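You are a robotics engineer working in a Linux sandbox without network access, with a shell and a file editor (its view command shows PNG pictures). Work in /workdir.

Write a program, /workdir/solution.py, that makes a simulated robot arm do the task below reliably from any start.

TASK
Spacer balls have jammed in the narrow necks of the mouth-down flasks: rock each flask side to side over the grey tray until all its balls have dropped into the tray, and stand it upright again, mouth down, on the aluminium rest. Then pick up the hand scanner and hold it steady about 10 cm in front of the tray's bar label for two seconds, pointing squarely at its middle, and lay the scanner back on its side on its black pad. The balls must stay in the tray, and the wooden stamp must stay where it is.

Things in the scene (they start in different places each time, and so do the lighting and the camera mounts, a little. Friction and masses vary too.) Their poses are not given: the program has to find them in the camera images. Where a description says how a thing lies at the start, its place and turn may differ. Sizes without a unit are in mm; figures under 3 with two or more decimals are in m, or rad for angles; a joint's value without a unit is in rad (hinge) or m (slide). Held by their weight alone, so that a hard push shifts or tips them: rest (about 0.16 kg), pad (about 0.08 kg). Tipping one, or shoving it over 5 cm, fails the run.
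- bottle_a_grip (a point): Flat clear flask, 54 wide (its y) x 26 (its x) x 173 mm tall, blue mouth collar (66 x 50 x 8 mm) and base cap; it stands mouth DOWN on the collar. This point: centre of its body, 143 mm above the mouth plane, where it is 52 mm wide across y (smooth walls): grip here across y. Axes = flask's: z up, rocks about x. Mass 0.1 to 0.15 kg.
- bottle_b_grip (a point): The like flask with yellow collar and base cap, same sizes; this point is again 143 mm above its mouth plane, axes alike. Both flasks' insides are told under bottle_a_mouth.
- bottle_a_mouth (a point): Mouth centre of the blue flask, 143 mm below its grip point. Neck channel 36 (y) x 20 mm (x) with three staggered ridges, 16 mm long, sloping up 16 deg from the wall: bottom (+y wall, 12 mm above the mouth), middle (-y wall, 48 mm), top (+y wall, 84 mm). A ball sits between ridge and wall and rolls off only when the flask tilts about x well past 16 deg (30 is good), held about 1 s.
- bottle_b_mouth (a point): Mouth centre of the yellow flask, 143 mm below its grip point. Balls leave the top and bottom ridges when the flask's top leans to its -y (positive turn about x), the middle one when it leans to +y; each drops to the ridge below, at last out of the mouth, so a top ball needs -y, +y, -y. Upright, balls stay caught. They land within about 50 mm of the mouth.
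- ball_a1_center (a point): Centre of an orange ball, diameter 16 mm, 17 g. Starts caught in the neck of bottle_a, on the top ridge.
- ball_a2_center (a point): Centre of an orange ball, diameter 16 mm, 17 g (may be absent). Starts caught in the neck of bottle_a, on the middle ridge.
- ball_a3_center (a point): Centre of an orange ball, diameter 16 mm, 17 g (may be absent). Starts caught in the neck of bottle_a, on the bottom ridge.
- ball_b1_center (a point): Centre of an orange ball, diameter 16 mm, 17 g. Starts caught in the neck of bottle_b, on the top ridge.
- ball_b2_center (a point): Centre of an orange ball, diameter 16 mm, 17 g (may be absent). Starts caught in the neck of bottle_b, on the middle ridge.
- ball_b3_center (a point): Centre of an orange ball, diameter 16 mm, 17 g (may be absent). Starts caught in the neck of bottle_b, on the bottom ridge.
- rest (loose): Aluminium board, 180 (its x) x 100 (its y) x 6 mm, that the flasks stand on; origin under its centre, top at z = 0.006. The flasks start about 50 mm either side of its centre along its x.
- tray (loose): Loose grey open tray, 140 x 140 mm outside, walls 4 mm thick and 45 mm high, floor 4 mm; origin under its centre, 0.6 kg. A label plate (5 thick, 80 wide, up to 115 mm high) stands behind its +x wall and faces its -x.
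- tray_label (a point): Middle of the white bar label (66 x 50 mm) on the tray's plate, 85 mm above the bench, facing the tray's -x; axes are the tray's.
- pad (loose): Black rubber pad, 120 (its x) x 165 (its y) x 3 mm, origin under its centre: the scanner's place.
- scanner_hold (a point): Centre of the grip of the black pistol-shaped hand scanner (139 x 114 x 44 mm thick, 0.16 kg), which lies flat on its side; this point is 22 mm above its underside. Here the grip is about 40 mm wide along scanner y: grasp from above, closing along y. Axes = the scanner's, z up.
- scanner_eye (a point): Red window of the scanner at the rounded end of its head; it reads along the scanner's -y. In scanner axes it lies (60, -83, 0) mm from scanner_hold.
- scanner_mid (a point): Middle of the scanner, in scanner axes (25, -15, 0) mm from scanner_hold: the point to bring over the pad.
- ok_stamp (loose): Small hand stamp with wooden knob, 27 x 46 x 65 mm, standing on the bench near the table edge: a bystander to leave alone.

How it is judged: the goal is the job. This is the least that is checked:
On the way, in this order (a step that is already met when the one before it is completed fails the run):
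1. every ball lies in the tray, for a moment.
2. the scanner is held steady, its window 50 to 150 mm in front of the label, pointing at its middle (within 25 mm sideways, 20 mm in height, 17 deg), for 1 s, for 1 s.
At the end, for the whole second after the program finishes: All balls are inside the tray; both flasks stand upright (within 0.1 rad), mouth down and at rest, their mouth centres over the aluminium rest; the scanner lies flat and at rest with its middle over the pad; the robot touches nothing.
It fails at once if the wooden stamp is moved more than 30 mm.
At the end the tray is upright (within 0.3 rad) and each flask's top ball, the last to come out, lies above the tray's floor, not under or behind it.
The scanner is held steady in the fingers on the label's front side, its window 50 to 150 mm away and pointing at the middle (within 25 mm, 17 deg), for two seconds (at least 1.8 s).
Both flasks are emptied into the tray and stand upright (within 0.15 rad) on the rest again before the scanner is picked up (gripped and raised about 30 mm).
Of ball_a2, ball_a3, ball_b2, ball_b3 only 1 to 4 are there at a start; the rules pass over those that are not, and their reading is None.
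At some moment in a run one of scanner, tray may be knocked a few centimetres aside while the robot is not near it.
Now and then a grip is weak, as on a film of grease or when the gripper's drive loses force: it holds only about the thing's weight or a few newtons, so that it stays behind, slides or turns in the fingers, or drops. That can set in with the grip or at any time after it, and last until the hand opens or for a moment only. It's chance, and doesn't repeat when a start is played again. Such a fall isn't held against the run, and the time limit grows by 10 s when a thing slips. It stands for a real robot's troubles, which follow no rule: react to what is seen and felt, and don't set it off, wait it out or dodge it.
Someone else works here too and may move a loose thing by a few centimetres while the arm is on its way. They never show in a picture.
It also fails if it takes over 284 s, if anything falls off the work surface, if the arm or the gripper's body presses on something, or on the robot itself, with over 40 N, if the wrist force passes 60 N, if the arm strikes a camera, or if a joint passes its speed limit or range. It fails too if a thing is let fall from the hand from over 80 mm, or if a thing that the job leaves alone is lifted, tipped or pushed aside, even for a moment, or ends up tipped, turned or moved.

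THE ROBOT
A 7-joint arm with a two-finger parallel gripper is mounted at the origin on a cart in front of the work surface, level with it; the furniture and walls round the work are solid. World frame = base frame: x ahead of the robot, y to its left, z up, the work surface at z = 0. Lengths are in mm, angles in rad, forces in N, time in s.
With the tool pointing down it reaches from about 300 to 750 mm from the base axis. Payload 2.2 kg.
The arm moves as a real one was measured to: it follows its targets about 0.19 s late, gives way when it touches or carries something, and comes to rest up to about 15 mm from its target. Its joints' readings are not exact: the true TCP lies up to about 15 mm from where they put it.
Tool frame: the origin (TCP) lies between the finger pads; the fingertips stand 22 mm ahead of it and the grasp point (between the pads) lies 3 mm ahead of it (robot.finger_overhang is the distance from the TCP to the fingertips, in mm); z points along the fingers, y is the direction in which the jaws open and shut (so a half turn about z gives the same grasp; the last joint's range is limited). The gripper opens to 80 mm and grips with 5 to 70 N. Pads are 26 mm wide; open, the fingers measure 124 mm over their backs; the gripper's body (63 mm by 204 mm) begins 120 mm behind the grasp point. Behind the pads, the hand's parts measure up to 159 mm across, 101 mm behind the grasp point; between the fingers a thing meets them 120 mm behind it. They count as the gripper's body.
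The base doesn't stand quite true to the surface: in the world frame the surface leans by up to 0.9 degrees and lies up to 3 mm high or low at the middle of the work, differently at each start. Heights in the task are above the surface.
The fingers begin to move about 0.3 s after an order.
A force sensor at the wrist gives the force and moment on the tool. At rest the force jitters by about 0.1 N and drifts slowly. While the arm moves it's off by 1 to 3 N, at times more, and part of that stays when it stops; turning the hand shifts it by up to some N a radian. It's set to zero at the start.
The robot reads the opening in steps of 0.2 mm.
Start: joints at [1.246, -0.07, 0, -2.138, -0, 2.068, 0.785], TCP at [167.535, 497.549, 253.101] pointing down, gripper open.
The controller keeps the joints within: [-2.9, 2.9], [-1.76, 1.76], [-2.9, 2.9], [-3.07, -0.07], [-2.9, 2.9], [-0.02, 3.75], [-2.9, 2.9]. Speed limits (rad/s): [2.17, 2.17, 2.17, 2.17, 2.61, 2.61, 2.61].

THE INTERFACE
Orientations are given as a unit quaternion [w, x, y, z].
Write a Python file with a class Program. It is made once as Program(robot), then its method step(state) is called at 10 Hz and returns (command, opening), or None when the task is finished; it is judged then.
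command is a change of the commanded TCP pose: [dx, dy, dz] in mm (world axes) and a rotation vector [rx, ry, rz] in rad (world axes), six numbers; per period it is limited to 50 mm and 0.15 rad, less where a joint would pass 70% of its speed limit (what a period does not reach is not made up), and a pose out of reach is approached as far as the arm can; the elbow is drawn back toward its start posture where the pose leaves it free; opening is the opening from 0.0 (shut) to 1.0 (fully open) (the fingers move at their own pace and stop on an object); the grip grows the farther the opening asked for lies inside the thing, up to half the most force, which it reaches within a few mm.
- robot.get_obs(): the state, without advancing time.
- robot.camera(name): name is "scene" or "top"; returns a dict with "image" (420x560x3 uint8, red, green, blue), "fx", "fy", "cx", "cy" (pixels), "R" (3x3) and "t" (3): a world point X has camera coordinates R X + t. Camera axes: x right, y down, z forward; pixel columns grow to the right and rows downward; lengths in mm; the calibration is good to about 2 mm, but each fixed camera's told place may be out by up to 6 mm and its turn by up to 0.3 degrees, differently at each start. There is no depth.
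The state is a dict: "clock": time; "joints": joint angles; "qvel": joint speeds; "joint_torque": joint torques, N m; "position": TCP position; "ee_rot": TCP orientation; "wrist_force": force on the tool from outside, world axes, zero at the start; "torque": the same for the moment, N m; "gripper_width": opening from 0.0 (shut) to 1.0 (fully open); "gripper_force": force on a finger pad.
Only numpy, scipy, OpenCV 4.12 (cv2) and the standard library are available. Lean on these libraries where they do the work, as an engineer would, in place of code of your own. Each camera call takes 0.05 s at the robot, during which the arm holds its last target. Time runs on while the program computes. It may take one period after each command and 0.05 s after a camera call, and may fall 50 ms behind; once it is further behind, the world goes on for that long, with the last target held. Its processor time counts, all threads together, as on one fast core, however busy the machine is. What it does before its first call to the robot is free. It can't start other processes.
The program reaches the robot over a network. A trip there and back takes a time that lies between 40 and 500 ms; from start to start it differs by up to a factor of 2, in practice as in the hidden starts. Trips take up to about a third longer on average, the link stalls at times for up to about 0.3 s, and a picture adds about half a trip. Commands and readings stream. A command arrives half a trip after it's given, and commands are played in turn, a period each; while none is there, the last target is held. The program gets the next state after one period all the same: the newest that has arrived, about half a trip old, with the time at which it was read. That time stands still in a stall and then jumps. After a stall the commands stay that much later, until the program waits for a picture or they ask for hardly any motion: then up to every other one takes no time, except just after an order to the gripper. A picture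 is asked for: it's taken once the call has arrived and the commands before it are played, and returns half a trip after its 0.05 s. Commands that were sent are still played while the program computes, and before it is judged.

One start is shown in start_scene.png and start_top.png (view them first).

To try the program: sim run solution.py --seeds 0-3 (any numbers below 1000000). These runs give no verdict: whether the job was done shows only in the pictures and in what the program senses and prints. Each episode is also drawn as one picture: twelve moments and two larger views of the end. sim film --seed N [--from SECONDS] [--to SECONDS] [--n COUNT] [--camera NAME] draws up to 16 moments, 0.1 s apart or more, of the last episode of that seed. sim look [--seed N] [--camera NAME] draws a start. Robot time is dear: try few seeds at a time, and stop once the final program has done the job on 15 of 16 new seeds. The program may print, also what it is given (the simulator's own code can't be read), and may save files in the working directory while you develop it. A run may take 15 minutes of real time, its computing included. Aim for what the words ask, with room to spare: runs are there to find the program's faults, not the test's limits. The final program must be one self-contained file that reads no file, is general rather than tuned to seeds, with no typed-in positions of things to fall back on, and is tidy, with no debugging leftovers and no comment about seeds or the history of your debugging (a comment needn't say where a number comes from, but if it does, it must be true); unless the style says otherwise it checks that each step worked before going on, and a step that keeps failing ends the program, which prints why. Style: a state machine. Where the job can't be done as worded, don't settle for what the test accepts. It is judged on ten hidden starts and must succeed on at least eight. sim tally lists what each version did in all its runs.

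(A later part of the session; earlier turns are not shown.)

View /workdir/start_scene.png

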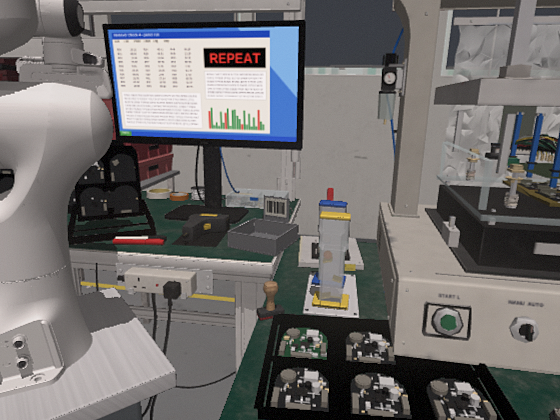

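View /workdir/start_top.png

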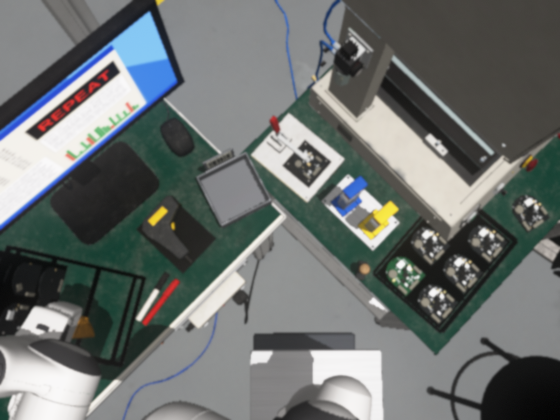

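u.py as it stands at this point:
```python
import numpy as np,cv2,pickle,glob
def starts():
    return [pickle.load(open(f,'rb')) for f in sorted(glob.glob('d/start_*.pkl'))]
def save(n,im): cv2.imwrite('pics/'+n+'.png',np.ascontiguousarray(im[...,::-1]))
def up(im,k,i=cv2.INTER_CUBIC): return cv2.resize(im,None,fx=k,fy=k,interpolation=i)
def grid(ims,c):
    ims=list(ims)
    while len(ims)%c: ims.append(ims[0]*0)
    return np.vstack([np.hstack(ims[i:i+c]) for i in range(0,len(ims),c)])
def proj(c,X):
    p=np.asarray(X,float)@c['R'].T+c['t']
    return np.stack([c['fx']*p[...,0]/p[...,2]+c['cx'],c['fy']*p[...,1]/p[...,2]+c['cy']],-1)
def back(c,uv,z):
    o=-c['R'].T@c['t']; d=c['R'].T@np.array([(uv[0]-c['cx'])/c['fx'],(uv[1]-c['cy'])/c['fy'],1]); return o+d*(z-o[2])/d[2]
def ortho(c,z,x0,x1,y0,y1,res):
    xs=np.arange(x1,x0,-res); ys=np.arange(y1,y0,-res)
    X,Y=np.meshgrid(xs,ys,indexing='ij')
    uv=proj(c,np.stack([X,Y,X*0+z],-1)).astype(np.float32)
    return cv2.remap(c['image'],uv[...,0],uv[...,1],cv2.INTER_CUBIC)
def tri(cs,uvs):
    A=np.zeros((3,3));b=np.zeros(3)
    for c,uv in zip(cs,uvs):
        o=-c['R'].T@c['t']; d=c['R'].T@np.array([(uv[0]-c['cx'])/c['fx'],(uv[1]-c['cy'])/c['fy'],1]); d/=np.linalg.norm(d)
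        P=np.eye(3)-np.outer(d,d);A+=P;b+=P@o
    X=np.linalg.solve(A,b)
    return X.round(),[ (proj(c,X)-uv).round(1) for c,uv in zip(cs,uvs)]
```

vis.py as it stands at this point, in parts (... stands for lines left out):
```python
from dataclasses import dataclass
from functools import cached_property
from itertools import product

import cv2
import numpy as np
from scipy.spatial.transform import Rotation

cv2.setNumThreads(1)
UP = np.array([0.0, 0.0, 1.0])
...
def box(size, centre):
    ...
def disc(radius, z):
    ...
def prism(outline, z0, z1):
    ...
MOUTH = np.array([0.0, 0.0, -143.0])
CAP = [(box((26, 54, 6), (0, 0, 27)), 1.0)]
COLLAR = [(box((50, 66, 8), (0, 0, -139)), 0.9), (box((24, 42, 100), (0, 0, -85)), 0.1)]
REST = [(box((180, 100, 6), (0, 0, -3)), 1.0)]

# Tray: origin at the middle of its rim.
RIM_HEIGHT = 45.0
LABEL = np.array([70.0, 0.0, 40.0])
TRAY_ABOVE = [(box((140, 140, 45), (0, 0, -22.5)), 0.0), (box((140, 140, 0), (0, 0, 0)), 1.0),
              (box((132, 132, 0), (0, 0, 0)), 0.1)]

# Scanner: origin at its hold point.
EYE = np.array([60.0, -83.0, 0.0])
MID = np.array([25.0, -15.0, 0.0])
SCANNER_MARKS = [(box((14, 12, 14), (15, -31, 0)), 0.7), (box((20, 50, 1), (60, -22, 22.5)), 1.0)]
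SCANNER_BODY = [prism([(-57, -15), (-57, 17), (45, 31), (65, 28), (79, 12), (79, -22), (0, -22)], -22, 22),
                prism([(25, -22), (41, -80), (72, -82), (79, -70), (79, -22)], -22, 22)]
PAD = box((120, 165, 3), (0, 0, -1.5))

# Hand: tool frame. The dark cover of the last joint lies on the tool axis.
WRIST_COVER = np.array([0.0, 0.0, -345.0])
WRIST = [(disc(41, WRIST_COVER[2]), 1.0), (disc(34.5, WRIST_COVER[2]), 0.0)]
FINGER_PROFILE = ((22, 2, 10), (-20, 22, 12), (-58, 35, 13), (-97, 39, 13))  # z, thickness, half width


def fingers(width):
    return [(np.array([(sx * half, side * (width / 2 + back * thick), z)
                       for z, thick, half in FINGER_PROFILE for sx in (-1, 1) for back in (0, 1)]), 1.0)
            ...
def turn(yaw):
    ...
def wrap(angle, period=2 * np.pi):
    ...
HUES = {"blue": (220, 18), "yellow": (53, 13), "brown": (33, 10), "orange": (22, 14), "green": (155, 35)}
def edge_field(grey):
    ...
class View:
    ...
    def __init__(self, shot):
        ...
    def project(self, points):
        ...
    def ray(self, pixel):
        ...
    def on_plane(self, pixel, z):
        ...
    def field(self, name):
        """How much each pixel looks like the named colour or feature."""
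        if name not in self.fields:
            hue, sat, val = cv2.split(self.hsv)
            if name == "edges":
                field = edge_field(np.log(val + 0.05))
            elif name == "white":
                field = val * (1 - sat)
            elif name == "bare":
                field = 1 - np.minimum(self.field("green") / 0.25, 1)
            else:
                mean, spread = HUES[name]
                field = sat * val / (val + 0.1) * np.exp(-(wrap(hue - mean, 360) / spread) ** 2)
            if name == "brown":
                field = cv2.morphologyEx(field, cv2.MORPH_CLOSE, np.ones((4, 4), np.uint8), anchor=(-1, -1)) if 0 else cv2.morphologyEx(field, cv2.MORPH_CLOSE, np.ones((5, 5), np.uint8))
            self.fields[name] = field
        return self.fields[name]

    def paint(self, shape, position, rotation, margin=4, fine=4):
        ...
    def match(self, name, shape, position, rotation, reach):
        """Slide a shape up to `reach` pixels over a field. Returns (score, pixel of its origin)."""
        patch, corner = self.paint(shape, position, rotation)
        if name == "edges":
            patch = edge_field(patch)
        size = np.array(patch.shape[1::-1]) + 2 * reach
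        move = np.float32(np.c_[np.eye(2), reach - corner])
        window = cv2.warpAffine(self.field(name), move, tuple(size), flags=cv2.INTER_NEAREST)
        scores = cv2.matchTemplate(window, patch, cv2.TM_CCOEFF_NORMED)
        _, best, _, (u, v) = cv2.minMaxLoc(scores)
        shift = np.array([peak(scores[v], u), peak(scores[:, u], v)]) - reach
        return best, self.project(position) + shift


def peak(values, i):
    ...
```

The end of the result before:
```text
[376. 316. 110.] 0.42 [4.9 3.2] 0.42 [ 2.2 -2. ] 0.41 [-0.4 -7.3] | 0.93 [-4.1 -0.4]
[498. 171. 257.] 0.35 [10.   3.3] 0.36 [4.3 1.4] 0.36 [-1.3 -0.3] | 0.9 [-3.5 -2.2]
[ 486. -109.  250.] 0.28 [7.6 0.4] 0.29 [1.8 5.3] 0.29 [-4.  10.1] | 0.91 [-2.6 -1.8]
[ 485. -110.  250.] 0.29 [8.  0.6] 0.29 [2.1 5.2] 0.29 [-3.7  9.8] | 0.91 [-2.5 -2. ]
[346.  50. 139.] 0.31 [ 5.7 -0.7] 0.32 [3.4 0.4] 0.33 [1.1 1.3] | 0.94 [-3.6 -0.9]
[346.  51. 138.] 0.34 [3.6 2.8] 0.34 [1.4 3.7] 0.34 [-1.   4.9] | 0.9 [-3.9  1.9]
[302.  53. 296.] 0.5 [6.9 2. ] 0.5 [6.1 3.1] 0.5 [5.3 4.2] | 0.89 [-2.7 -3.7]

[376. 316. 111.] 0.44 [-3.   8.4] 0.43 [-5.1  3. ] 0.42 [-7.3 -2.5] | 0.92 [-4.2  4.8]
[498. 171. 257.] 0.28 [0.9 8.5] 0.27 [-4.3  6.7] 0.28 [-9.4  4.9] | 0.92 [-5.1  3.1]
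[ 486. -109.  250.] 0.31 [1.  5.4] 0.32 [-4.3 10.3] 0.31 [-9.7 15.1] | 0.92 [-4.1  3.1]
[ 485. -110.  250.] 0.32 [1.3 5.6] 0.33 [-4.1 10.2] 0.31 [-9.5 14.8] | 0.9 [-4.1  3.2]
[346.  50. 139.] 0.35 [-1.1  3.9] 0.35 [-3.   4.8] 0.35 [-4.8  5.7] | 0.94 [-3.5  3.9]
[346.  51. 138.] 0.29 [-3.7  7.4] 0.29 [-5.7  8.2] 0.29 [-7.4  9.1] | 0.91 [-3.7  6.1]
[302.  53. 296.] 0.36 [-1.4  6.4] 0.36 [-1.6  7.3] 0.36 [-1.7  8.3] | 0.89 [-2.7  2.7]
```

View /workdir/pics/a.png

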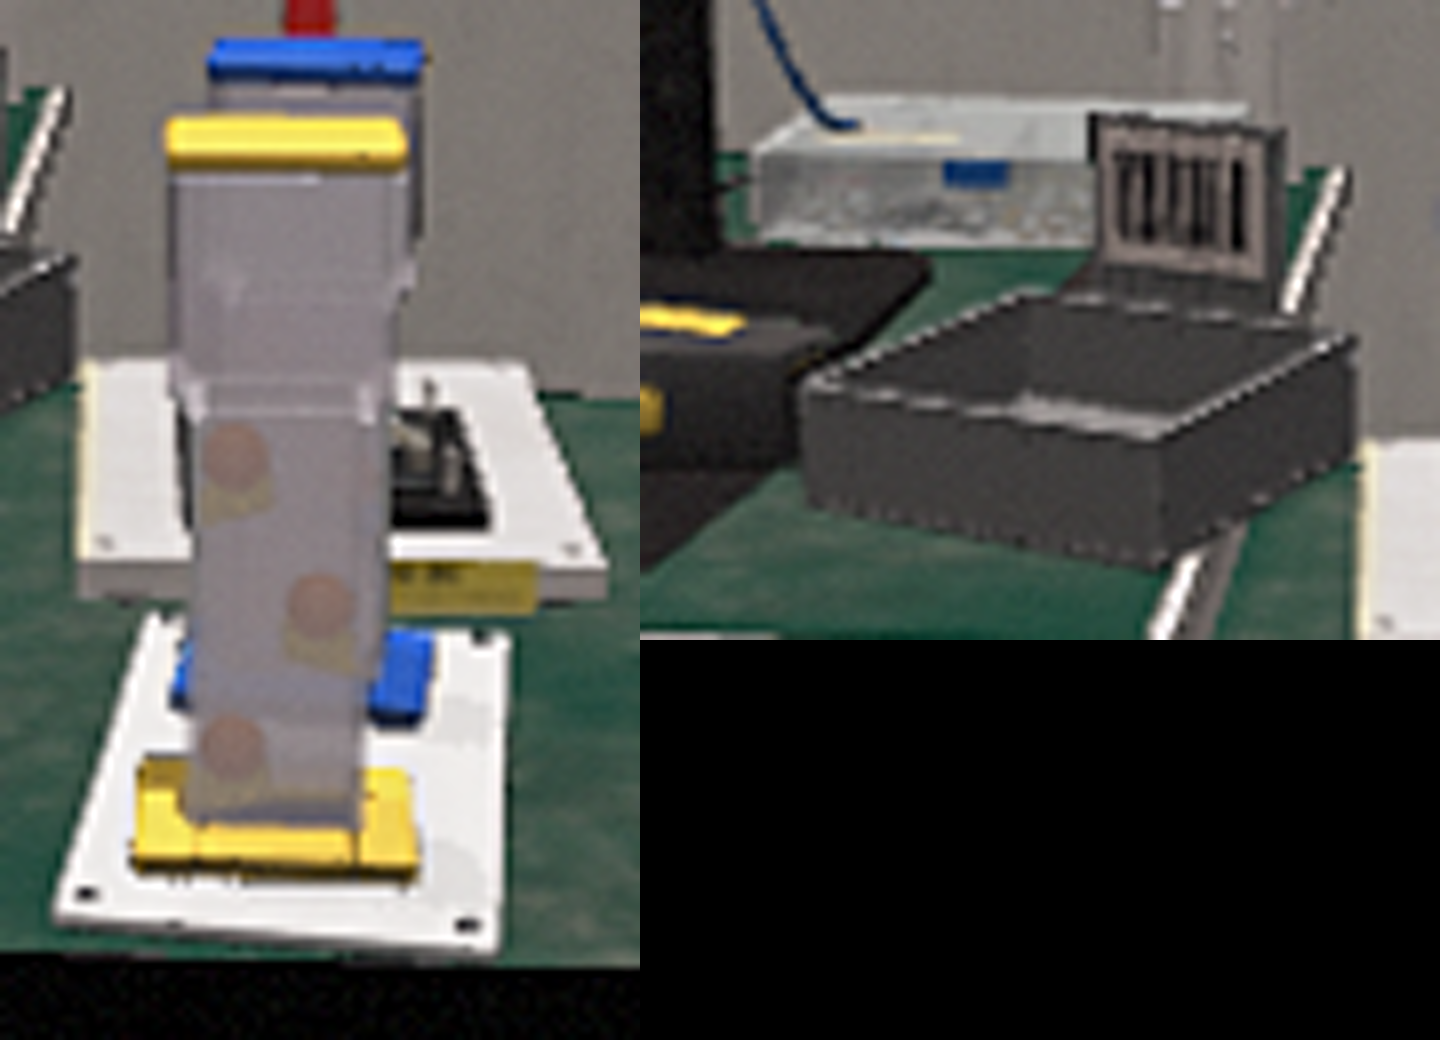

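```bash
cd /workdir; python3 - <<'E'
import re
s=open('vis.py').read()
s=s.replace("cv2.morphologyEx(field, cv2.MORPH_CLOSE, np.ones((4, 4), np.uint8), anchor=(-1, -1)) if 0 else ","")
s=s.replace("from functools import cached_property\n","")
s=s.replace("""TRAY_ABOVE = [(box((140, 140, 45), (0, 0, -22.5)), 0.0), (box((140, 140, 0), (0, 0, 0)), 1.0),
              (box((132, 132, 0), (0, 0, 0)), 0.1)]
""","""TRAY_ABOVE = [(box((140, 140, 45), (0, 0, -22.5)), 0.0), (box((140, 140, 0), (0, 0, 0)), 1.0),
              (box((132, 132, 0), (0, 0, 0)), 0.0), (box((124, 124, 0), (-4, 0, 0)), 1.0)]
TRAY_ASIDE = [(box((5, 80, 115), (72.5, 0, 12.5)), 0.4), (box((0, 66, 50), LABEL), 1.0),
              (box((0, 52, 34), LABEL), 0.6), (box((140, 140, 45), (0, 0, -22.5)), 0.4),
              (box((140, 140, 0), (0, 0, 0)), 1.0), (box((132, 132, 0), (0, 0, 0)), 0.4)]
""")
s=s.replace("WRIST = [(disc(41, WRIST_COVER[2]), 1.0), (disc(34.5, WRIST_COVER[2]), 0.0)]","WRIST = [(disc(34.5, 0), 1.0)]").replace("-345.0","-356.0")
s+='''

def cross(top_ray, side_ray):
    """The point nearest two (origin, direction) rays; the side camera is the sharper one."""
    planes = [weight * (np.eye(3) - np.outer(d, d)) for weight, (_, d) in ((1, top_ray), (3, side_ray))]
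    return np.linalg.solve(sum(planes), planes[0] @ top_ray[0] + planes[1] @ side_ray[0])


@dataclass(frozen=True)
class Model:
    """How a thing looks: a (field, shape) for each camera."""
    height: float       # of its origin above the bench
    above: tuple
    aside: tuple
    period: float       # the turn after which it looks the same from above


@dataclass
class Sighting:
    """A thing's pose as the cameras have it, and where the side camera saw it."""
    position: np.ndarray
    yaw: float
    pixel: np.ndarray
    score: float


MODELS = {
    "blue": Model(149.0, ("blue", COLLAR + CAP), ("blue", CAP), np.pi),
    "yellow": Model(149.0, ("yellow", COLLAR + CAP), ("yellow", CAP), np.pi),
    "tray": Model(RIM_HEIGHT, ("edges", TRAY_ABOVE), ("edges", TRAY_ASIDE), 2 * np.pi),
    "scanner": Model(25.0, ("yellow", SCANNER_MARKS), ("yellow", SCANNER_MARKS), 2 * np.pi),
}


def fit_flat(top, look, position, yaws, reach):
    """Best level pose of a shape near `position` in the top view: (score, position, yaw)."""
    fits = [top.match(*look, position, turn(yaw), reach) for yaw in yaws]
    scores = np.array([score for score, _ in fits])
    best = int(scores.argmax())
    yaw = np.interp(peak(scores, best), np.arange(len(yaws)), yaws)
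    return scores[best], top.on_plane(fits[best][1], position[2]), yaw


def spread(middle, degrees, step):
    return middle + np.radians(np.arange(-degrees, degrees + 0.1, step))


def refine(model, top, side, position, yaw, reach=8):
    """Fit a thing in both views, starting from a rough pose."""
    position = np.r_[position[:2], model.height]
    _, position, yaw = fit_flat(top, model.above, position, spread(yaw, 18, 6), reach)
    above, position, yaw = fit_flat(top, model.above, position, spread(yaw, 6, 2), 3)
    aside, pixel = side.match(*model.aside, position, turn(yaw), 10)
    position = cross((top.origin, position_ray(top, position)), (side.origin, side.ray(pixel)))
    return Sighting(position, yaw, pixel, min(above, aside)), above, aside


def position_ray(view, point):
    return view.ray(view.project(point))


def search(model, top, side):
    """Find a thing anywhere within the arm's reach."""
    name, shape = model.above
    candidates = []
    for bearing in np.radians((-35, 0, 35)):
        middle = turn(bearing).apply([520.0, 0.0, model.height])
        for yaw in np.arange(0, model.period, np.radians(10)):
            score, pixel = top.match(name, shape, middle, turn(yaw), 85)
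            candidates.append((score, top.on_plane(pixel, model.height), yaw))
    candidates.sort(key=lambda c: -c[0])
    distinct = []
    for _, position, yaw in candidates:
        if all(np.linalg.norm(position - p) > 25 or abs(wrap(yaw - y, model.period)) > 0.7 for p, y in distinct):
            distinct.append((position, yaw))
    return max((refine(model, top, side, *c) for c in distinct[:6]), key=lambda s: s[1]+s[2])
'''
open('vis.py','w').write(s)
E
cat > t2.py <<'E'
from u import *
from vis import *
import time
def draw(v,shape,p,y,im,x0,y0,k):
    for part,_ in shape:
        q=(v.project(turn(y).apply(part)+p)-[x0,y0]+.5)*k-.5
        cv2.polylines(im,[cv2.convexHull(q.astype(np.int32))],True,(255,0,0))
o=[]
for s in starts():
    t=View(s['top']);c=View(s['scene']); a=up(t.image[120:290,120:430],3); b=up(c.image[170:340,160:410],3)
    for n,m in MODELS.items():
        t0=time.process_time();r,s1,s2=search(m,t,c)
        print(n,r.position.round(),round(np.degrees(r.yaw)),round(s1,2),round(s2,2),(r.pixel-c.project(r.position)).round(1),round(time.process_time()-t0,2),end=' | ')
        draw(t,m.above[1],t.on_plane(t.project(r.position),m.height),r.yaw,a,120,120,3); draw(c,m.aside[1],r.position,r.yaw,b,160,170,3)
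    print();o.append(np.hstack([a,b]))
save('a',np.vstack(o[:4]))
q=starts()[0]['st']['joints'];T=np.eye(4)
for (a,d,al),th in zip([(0,333,0),(0,0,-1),(0,316,1),(82.5,0,1),(-82.5,384,-1),(0,0,1),(88,0,1)],q):
    M=np.eye(4);M[:3,:3]=(Rotation.from_euler('x',al*np.pi/2)*Rotation.from_euler('z',th)).as_matrix();M[:3,3]=[a,0,0];M[:3,3]+=M[:3,2]*d;T=T@M
print(np.linalg.inv(T)@np.r_[starts()[0]['st']['position'],1])
E
python3 t2.py
```

View /workdir/pics/a.png

```text
blue [ 504. -251.  138.] 14 0.08 1.0 [-0.8  0.2] 0.3 | yellow [566. 195. 165.] -15 0.12 0.17 [ 2.7 -0.4] 0.28 | tray [529. 183.  41.] 23 0.56 0.38 [ 1.4 -0.2] 1.6 | scanner [480. 137.  51.] 133 0.96 0.12 [ 1.  -0.1] 0.36 | 
blue [ 579. -136.  146.] 49 0.95 0.91 [-1.2  0.2] 0.28 | yellow [444.  23. 133.] 84 0.08 0.36 [ 2.  -0.2] 0.28 | tray [542. 211.  43.] 17 0.67 0.33 [-0.4  0. ] 1.52 | scanner [ 230. -233.   39.] 113 0.24 0.24 [-2.3  0.3] 0.36 | 
blue [ 565. -283.  158.] 98 1.0 0.12 [ 2.7 -0.8] 0.29 | yellow [554. 273. 118.] -11 0.0 0.17 [ 1.1 -0.2] 0.28 | tray [542. 212.  53.] 17 0.59 0.36 [-0.1  0. ] 1.55 | scanner [745. 176.  48.] -10 0.6 0.43 [ 0.8 -0.2] 0.35 | 
blue [683. -66. 125.] 2 0.27 0.74 [-2.6  0.7] 0.26 | yellow [304. 409. 171.] 85 0.09 0.21 [-2.  0.] 0.28 | tray [544. 211.  46.] 25 0.49 0.4 [-0.7  0.1] 1.59 | scanner [ 447. -136.   43.] 115 1.0 0.25 [-2.   0.4] 0.38 | 
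blue [518. -74. 145.] 40 0.96 0.93 [ 0.1 -0. ] 0.28 | yellow [353. 455. 153.] 56 1.0 0.19 [-0.9  0. ] 0.27 | tray [565. 221.  45.] 22 0.58 0.42 [ 0.1 -0. ] 1.59 | scanner [ 490. -118.   40.] 80 0.17 0.34 [ 1.  -0.2] 0.36 | 
blue [ 626. -139.  163.] 76 0.18 0.08 [ 1.1 -0.3] 0.28 | yellow [489. 216. 122.] 59 0.08 0.2 [-1.7  0.2] 0.28 | tray [554. 215.  48.] 17 0.59 0.42 [ 0.1 -0. ] 1.61 | scanner [ 445. -116.   43.] 86 0.27 0.39 [-1.8  0.3] 0.38 | 
blue [ 535. -339.  134.] 4 0.3 0.04 [ 1.2 -0.3] 0.27 | yellow [ 294. -417.  144.] -2 0.09 0.18 [-2.7  0.5] 0.28 | tray [550. 212.  52.] 17 0.6 0.38 [-0.2  0. ] 1.59 | scanner [ 262. -114.   12.] 86 0.0 0.42 [ 1.6 -0.2] 0.37 | 
blue [ 566. -265.  139.] 78 0.0 0.28 [-2.7  0.8] 0.29 | yellow [551. 192. 136.] -23 0.06 0.21 [ 0.4 -0.1] 0.27 | tray [517. 182.  45.] 28 0.58 0.39 [-0.2  0. ] 1.57 | scanner [698. 123.  55.] 68 1.0 0.48 [ 1.3 -0.3] 0.38 | 
[-5.96855898e-13 -5.82645043e-13  2.90300000e+02  1.00000000e+00]
```

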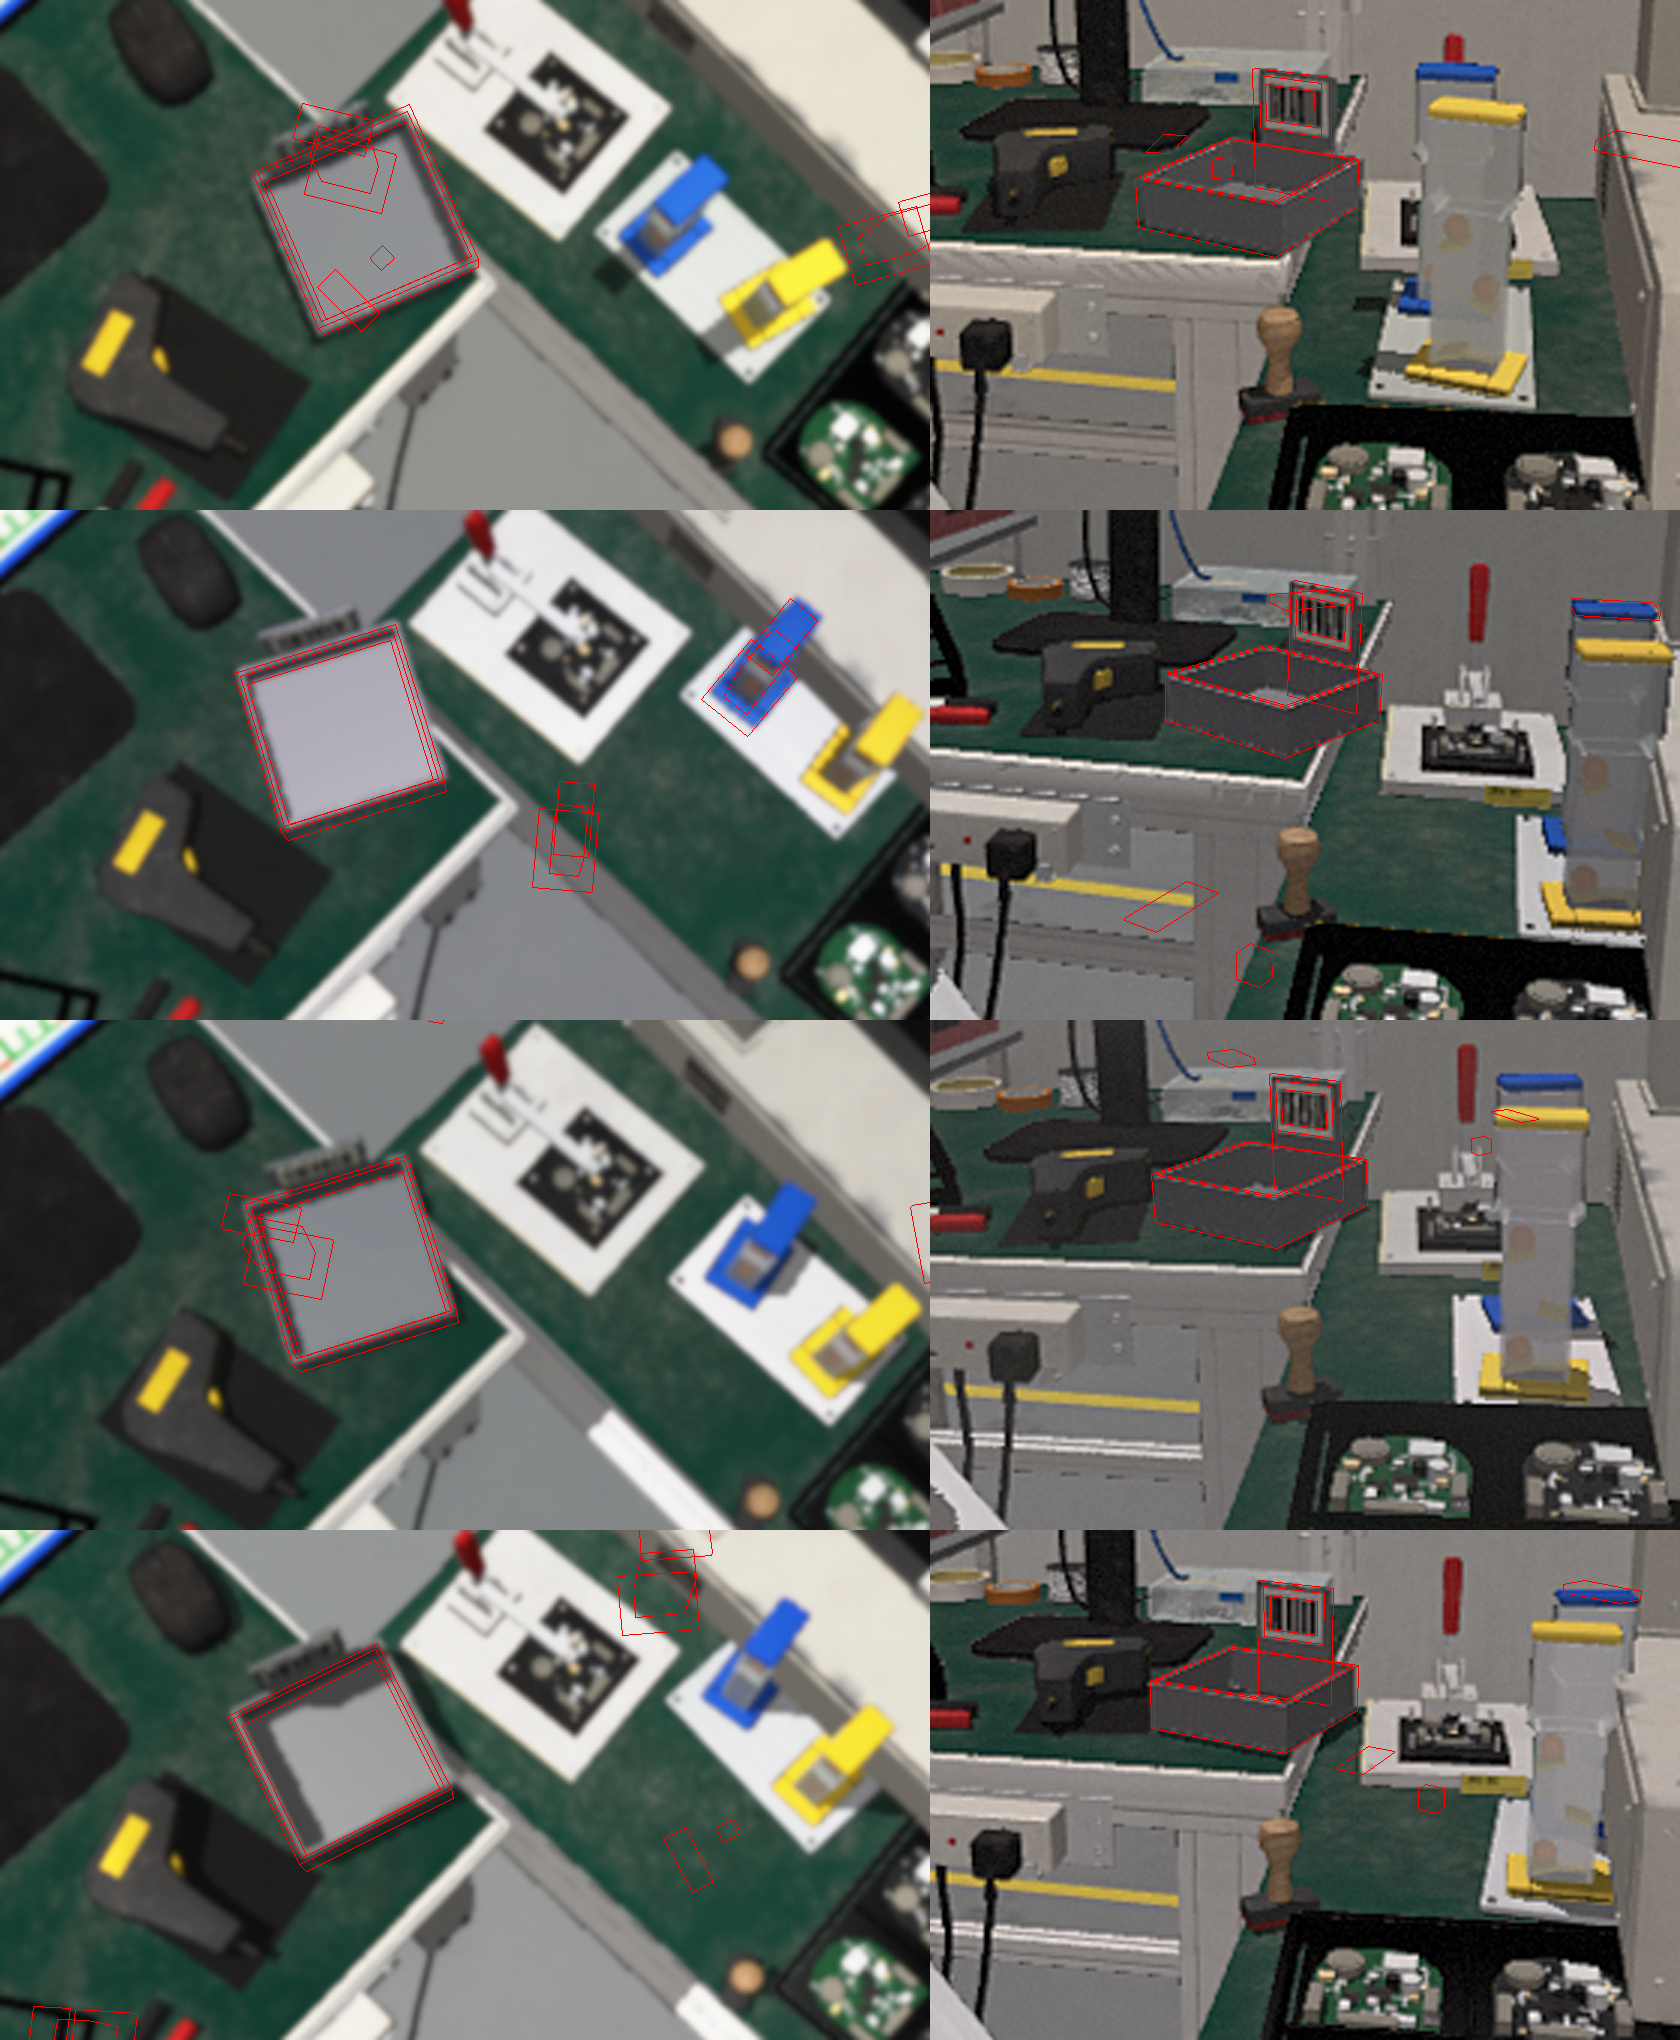

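```bash
cd /workdir; python3 - <<'E'
s=open('vis.py').read()
s=s.replace("""        scores = cv2.matchT""","""        window[::2] += 0.06  # a little contrast everywhere, so that blank areas score nothing
        scores = cv2.matchT""")
open('vis.py','w').write(s)
E
python3 t2.py
```

View /workdir/pics/a.png

```text
blue [526. -71. 146.] 42 0.97 0.93 [ 1.2 -0.3] 0.28 | yellow [ 462. -154.  147.] 30 0.95 0.95 [ 1.4 -0.3] 0.27 | tray [529. 183.  41.] 23 0.56 0.37 [ 1.4 -0.2] 1.61 | scanner [386. 347.  24.] 61 0.96 0.87 [ 0.8 -0.1] 0.35 | 
blue [ 579. -136.  146.] 49 0.94 0.9 [-1.2  0.2] 0.28 | yellow [ 504. -209.  145.] 53 0.94 0.93 [-1.4  0.3] 0.26 | tray [542. 211.  43.] 17 0.67 0.33 [-0.4  0. ] 1.56 | scanner [396. 336.  21.] 59 0.96 0.88 [-0.3  0. ] 0.37 | 
blue [ 548. -120.  152.] 57 0.96 0.89 [ 0.1 -0. ] 0.29 | yellow [ 473. -191.  151.] 43 0.97 0.95 [ 0.2 -0. ] 0.28 | tray [542. 212.  53.] 17 0.59 0.36 [-0.1  0. ] 1.6 | scanner [392. 321.  34.] 60 0.96 0.89 [-0.1  0. ] 0.35 | 
blue [ 598. -133.  144.] 49 0.92 0.9 [-0.9  0.2] 0.29 | yellow [ 512. -190.  143.] 44 0.96 0.94 [-1.   0.2] 0.27 | tray [544. 211.  46.] 25 0.49 0.4 [-0.7  0.1] 1.56 | scanner [416. 352.  27.] 60 0.96 0.84 [-0.8  0.1] 0.35 | 
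blue [518. -74. 145.] 40 0.95 0.93 [ 0.1 -0. ] 0.27 | yellow [ 450. -133.  145.] 45 0.95 0.92 [ 0.3 -0.1] 0.26 | tray [565. 221.  45.] 22 0.57 0.42 [ 0.1 -0. ] 1.58 | scanner [417. 345.  25.] 25 0.91 0.89 [ 0.1 -0. ] 0.36 | 
blue [ 468. -152.  154.] 45 0.95 0.96 [ 0.4 -0.1] 0.26 | yellow [532. -76. 153.] 52 0.95 0.9 [ 0.3 -0.1] 0.26 | tray [554. 215.  48.] 17 0.58 0.42 [ 0.1 -0. ] 1.56 | scanner [392. 384.  28.] 43 0.91 0.87 [-0.  0.] 0.34 | 
blue [ 577. -121.  154.] 44 0.96 0.91 [-0.4  0.1] 0.27 | yellow [ 502. -195.  155.] 35 0.94 0.9 [-0.4  0.1] 0.26 | tray [550. 212.  52.] 17 0.6 0.38 [-0.2  0. ] 1.51 | scanner [409. 365.  32.] 47 0.93 0.85 [-0.1  0. ] 0.36 | 
blue [518. -71. 146.] 45 0.94 0.92 [-0.4  0.1] 0.28 | yellow [ 452. -147.  145.] 48 0.94 0.93 [-0.6  0.1] 0.27 | tray [517. 182.  45.] 28 0.58 0.38 [-0.2  0. ] 1.59 | scanner [386. 331.  26.] 34 0.93 0.85 [-0.  0.] 0.36 | 
[-5.96855898e-13 -5.82645043e-13  2.90300000e+02  1.00000000e+00]
```

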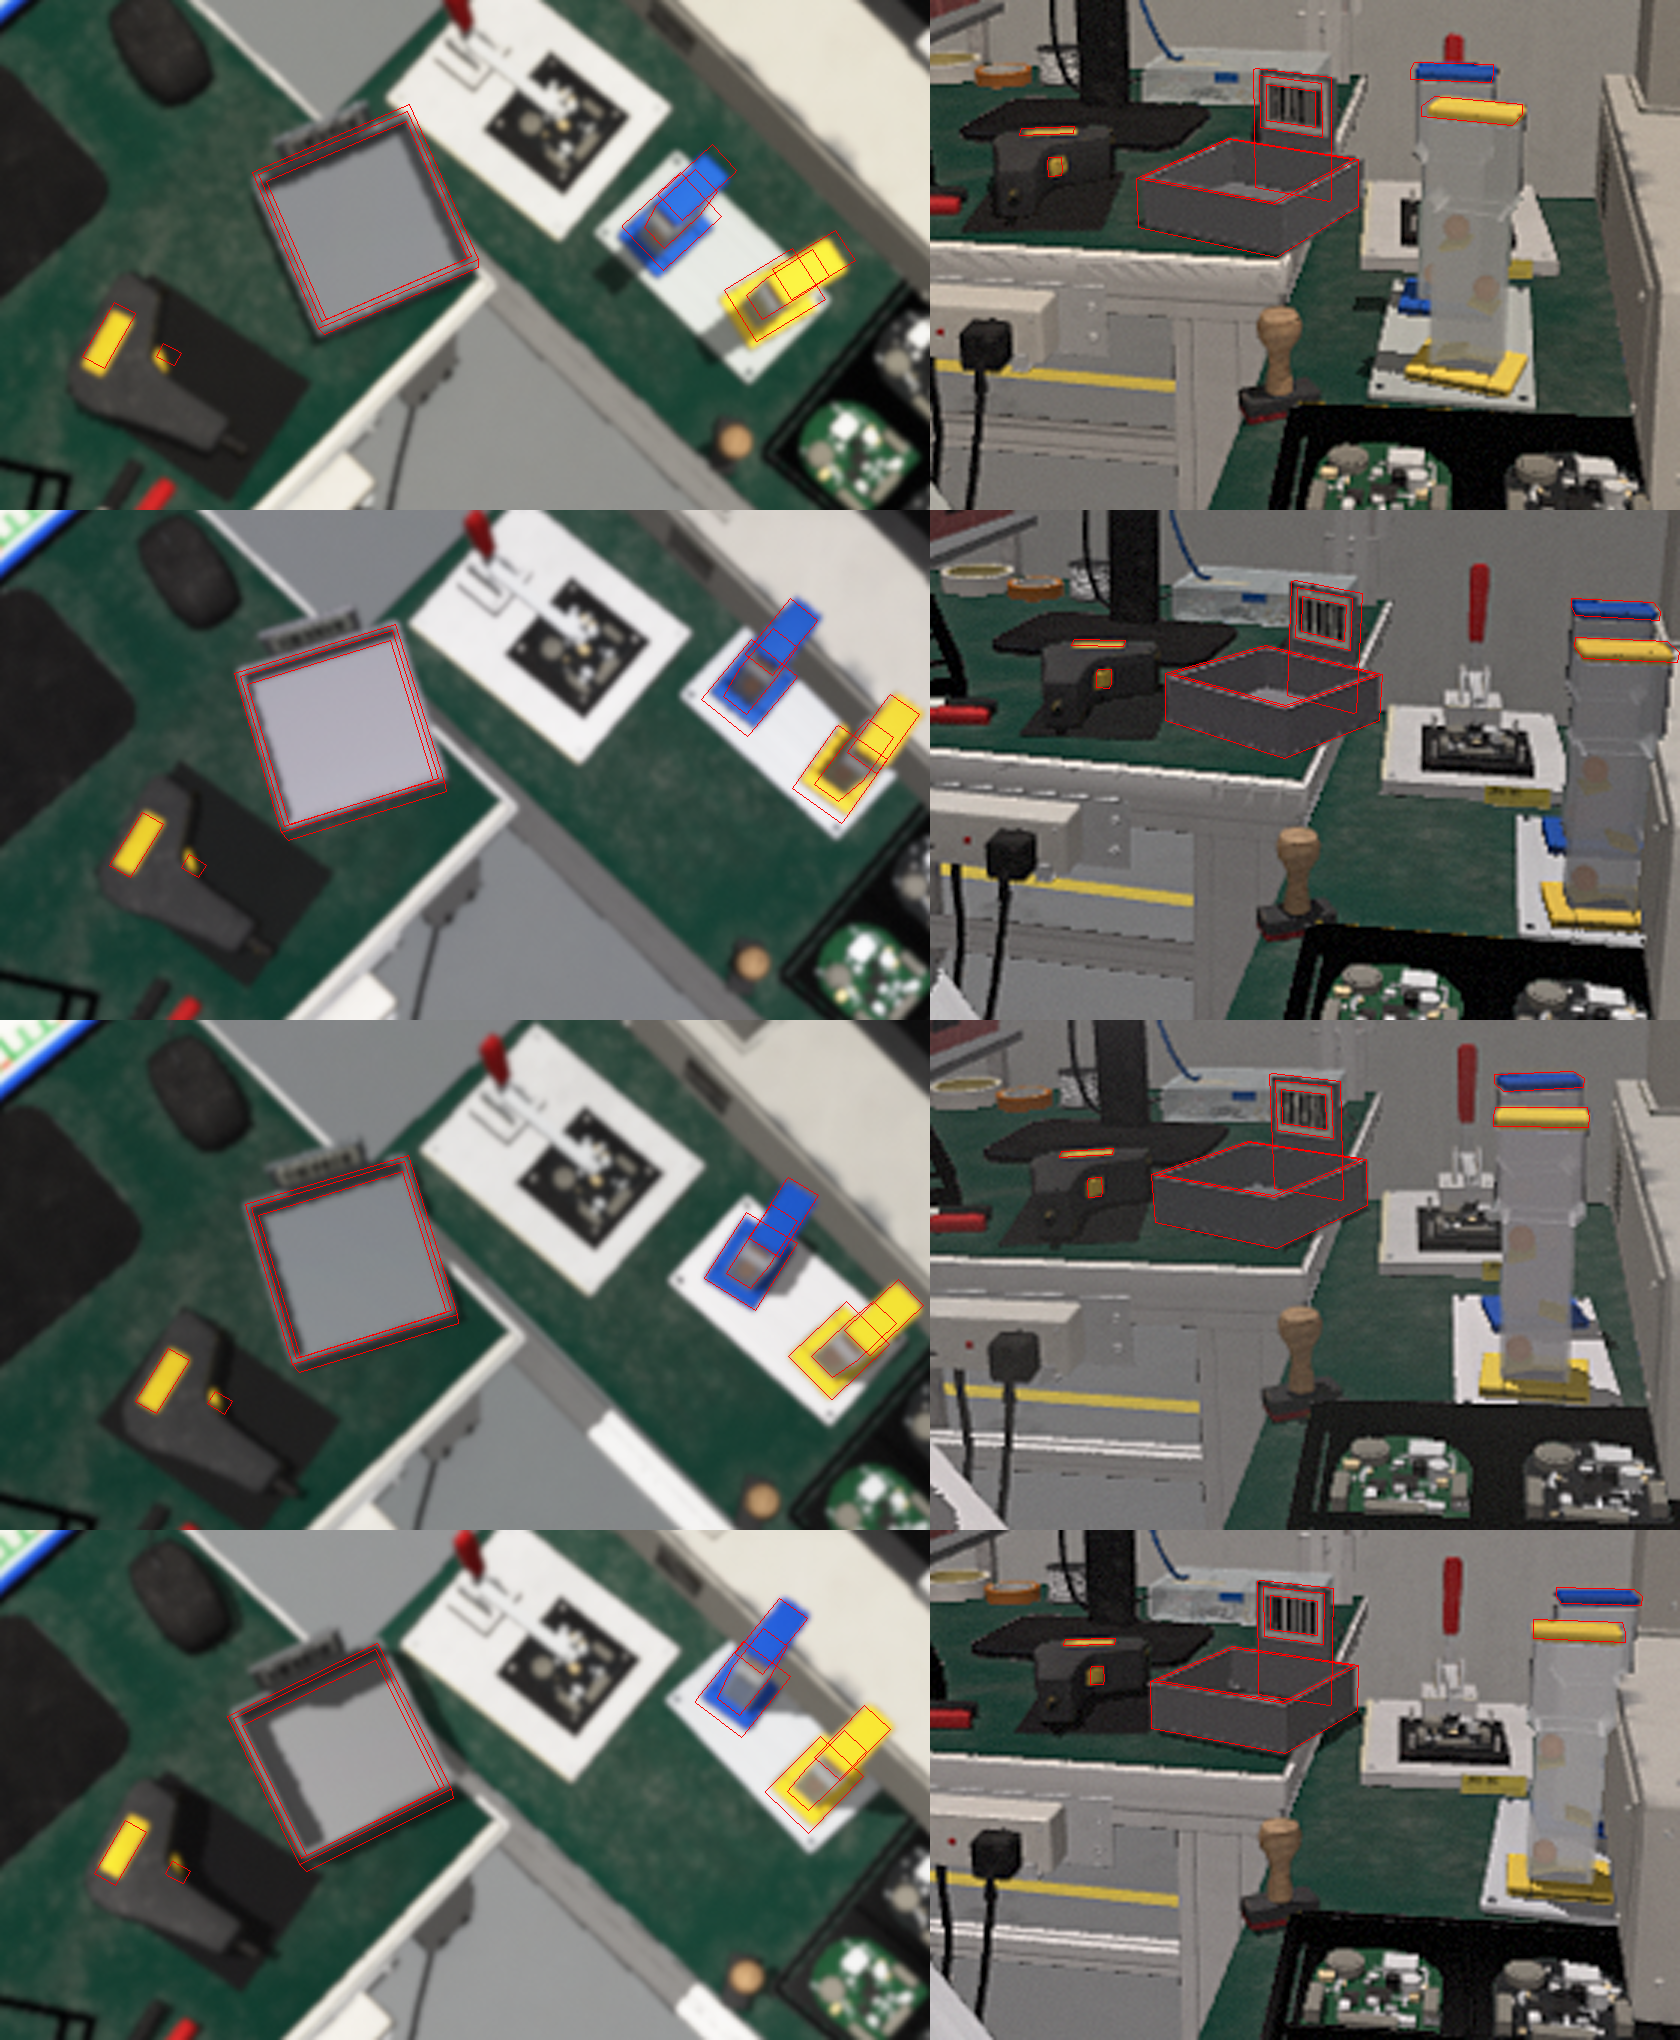

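```bash
cd /workdir; python3 -c "
from u import *
S=starts();o=[]
for s in (S[0],S[1],S[3],S[6]):
  im=ortho(s['top'],0,300,800,-400,400,1)
  for x in range(300,800,100): cv2.line(im,(0,int((800-x))),(2000,int((800-x))),(255,0,0));cv2.putText(im,str(x),(0,int((800-x))),0,.6,(255,255,0),2)
  for y in range(-400,400,100): cv2.line(im,(int((400-y)),0),(int((400-y)),2000),(255,0,0));cv2.putText(im,str(y),(int((400-y)),20),0,.6,(255,255,0),2)
  o.append(im)
save('a',grid(o,2))
L,P=pickle.load(open(sorted(glob.glob('d/p2*'))[0],'rb'))
save('b',grid([up(P[i]['scene']['image'][:300,150:560],2) for i in (2,3,5,6)],2))
"
```

View /workdir/pics/a.png

View /workdir/pics/b.png

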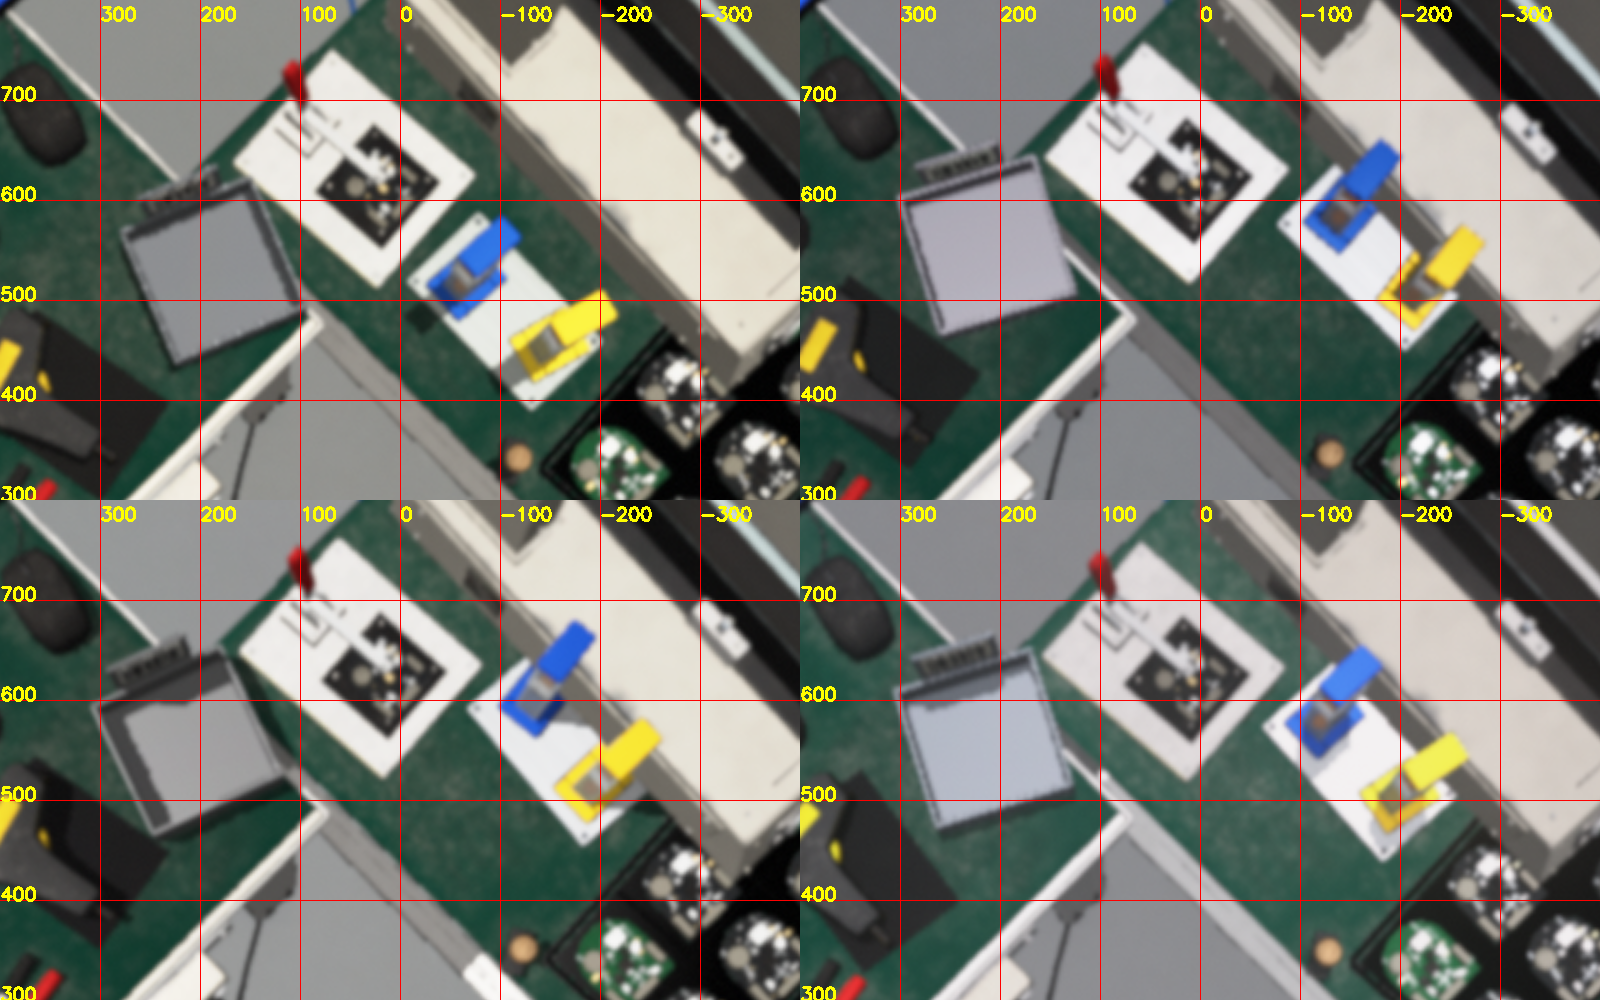

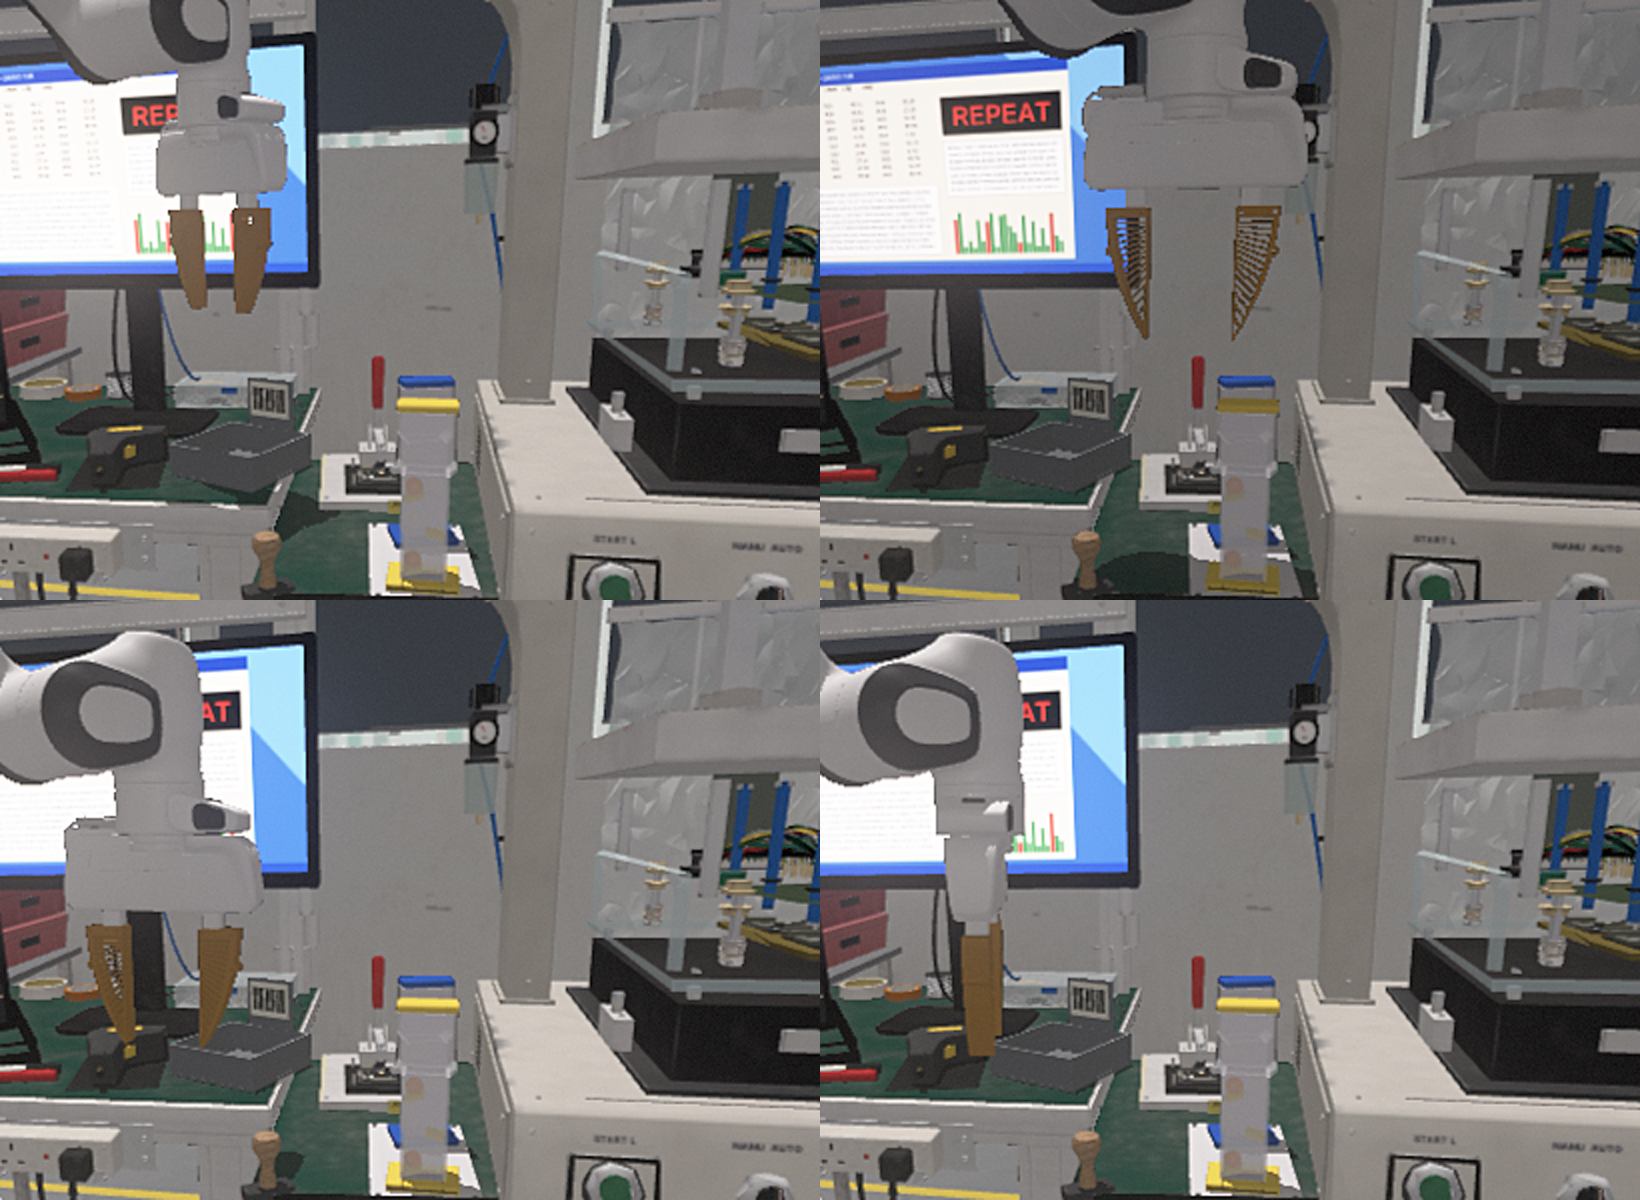

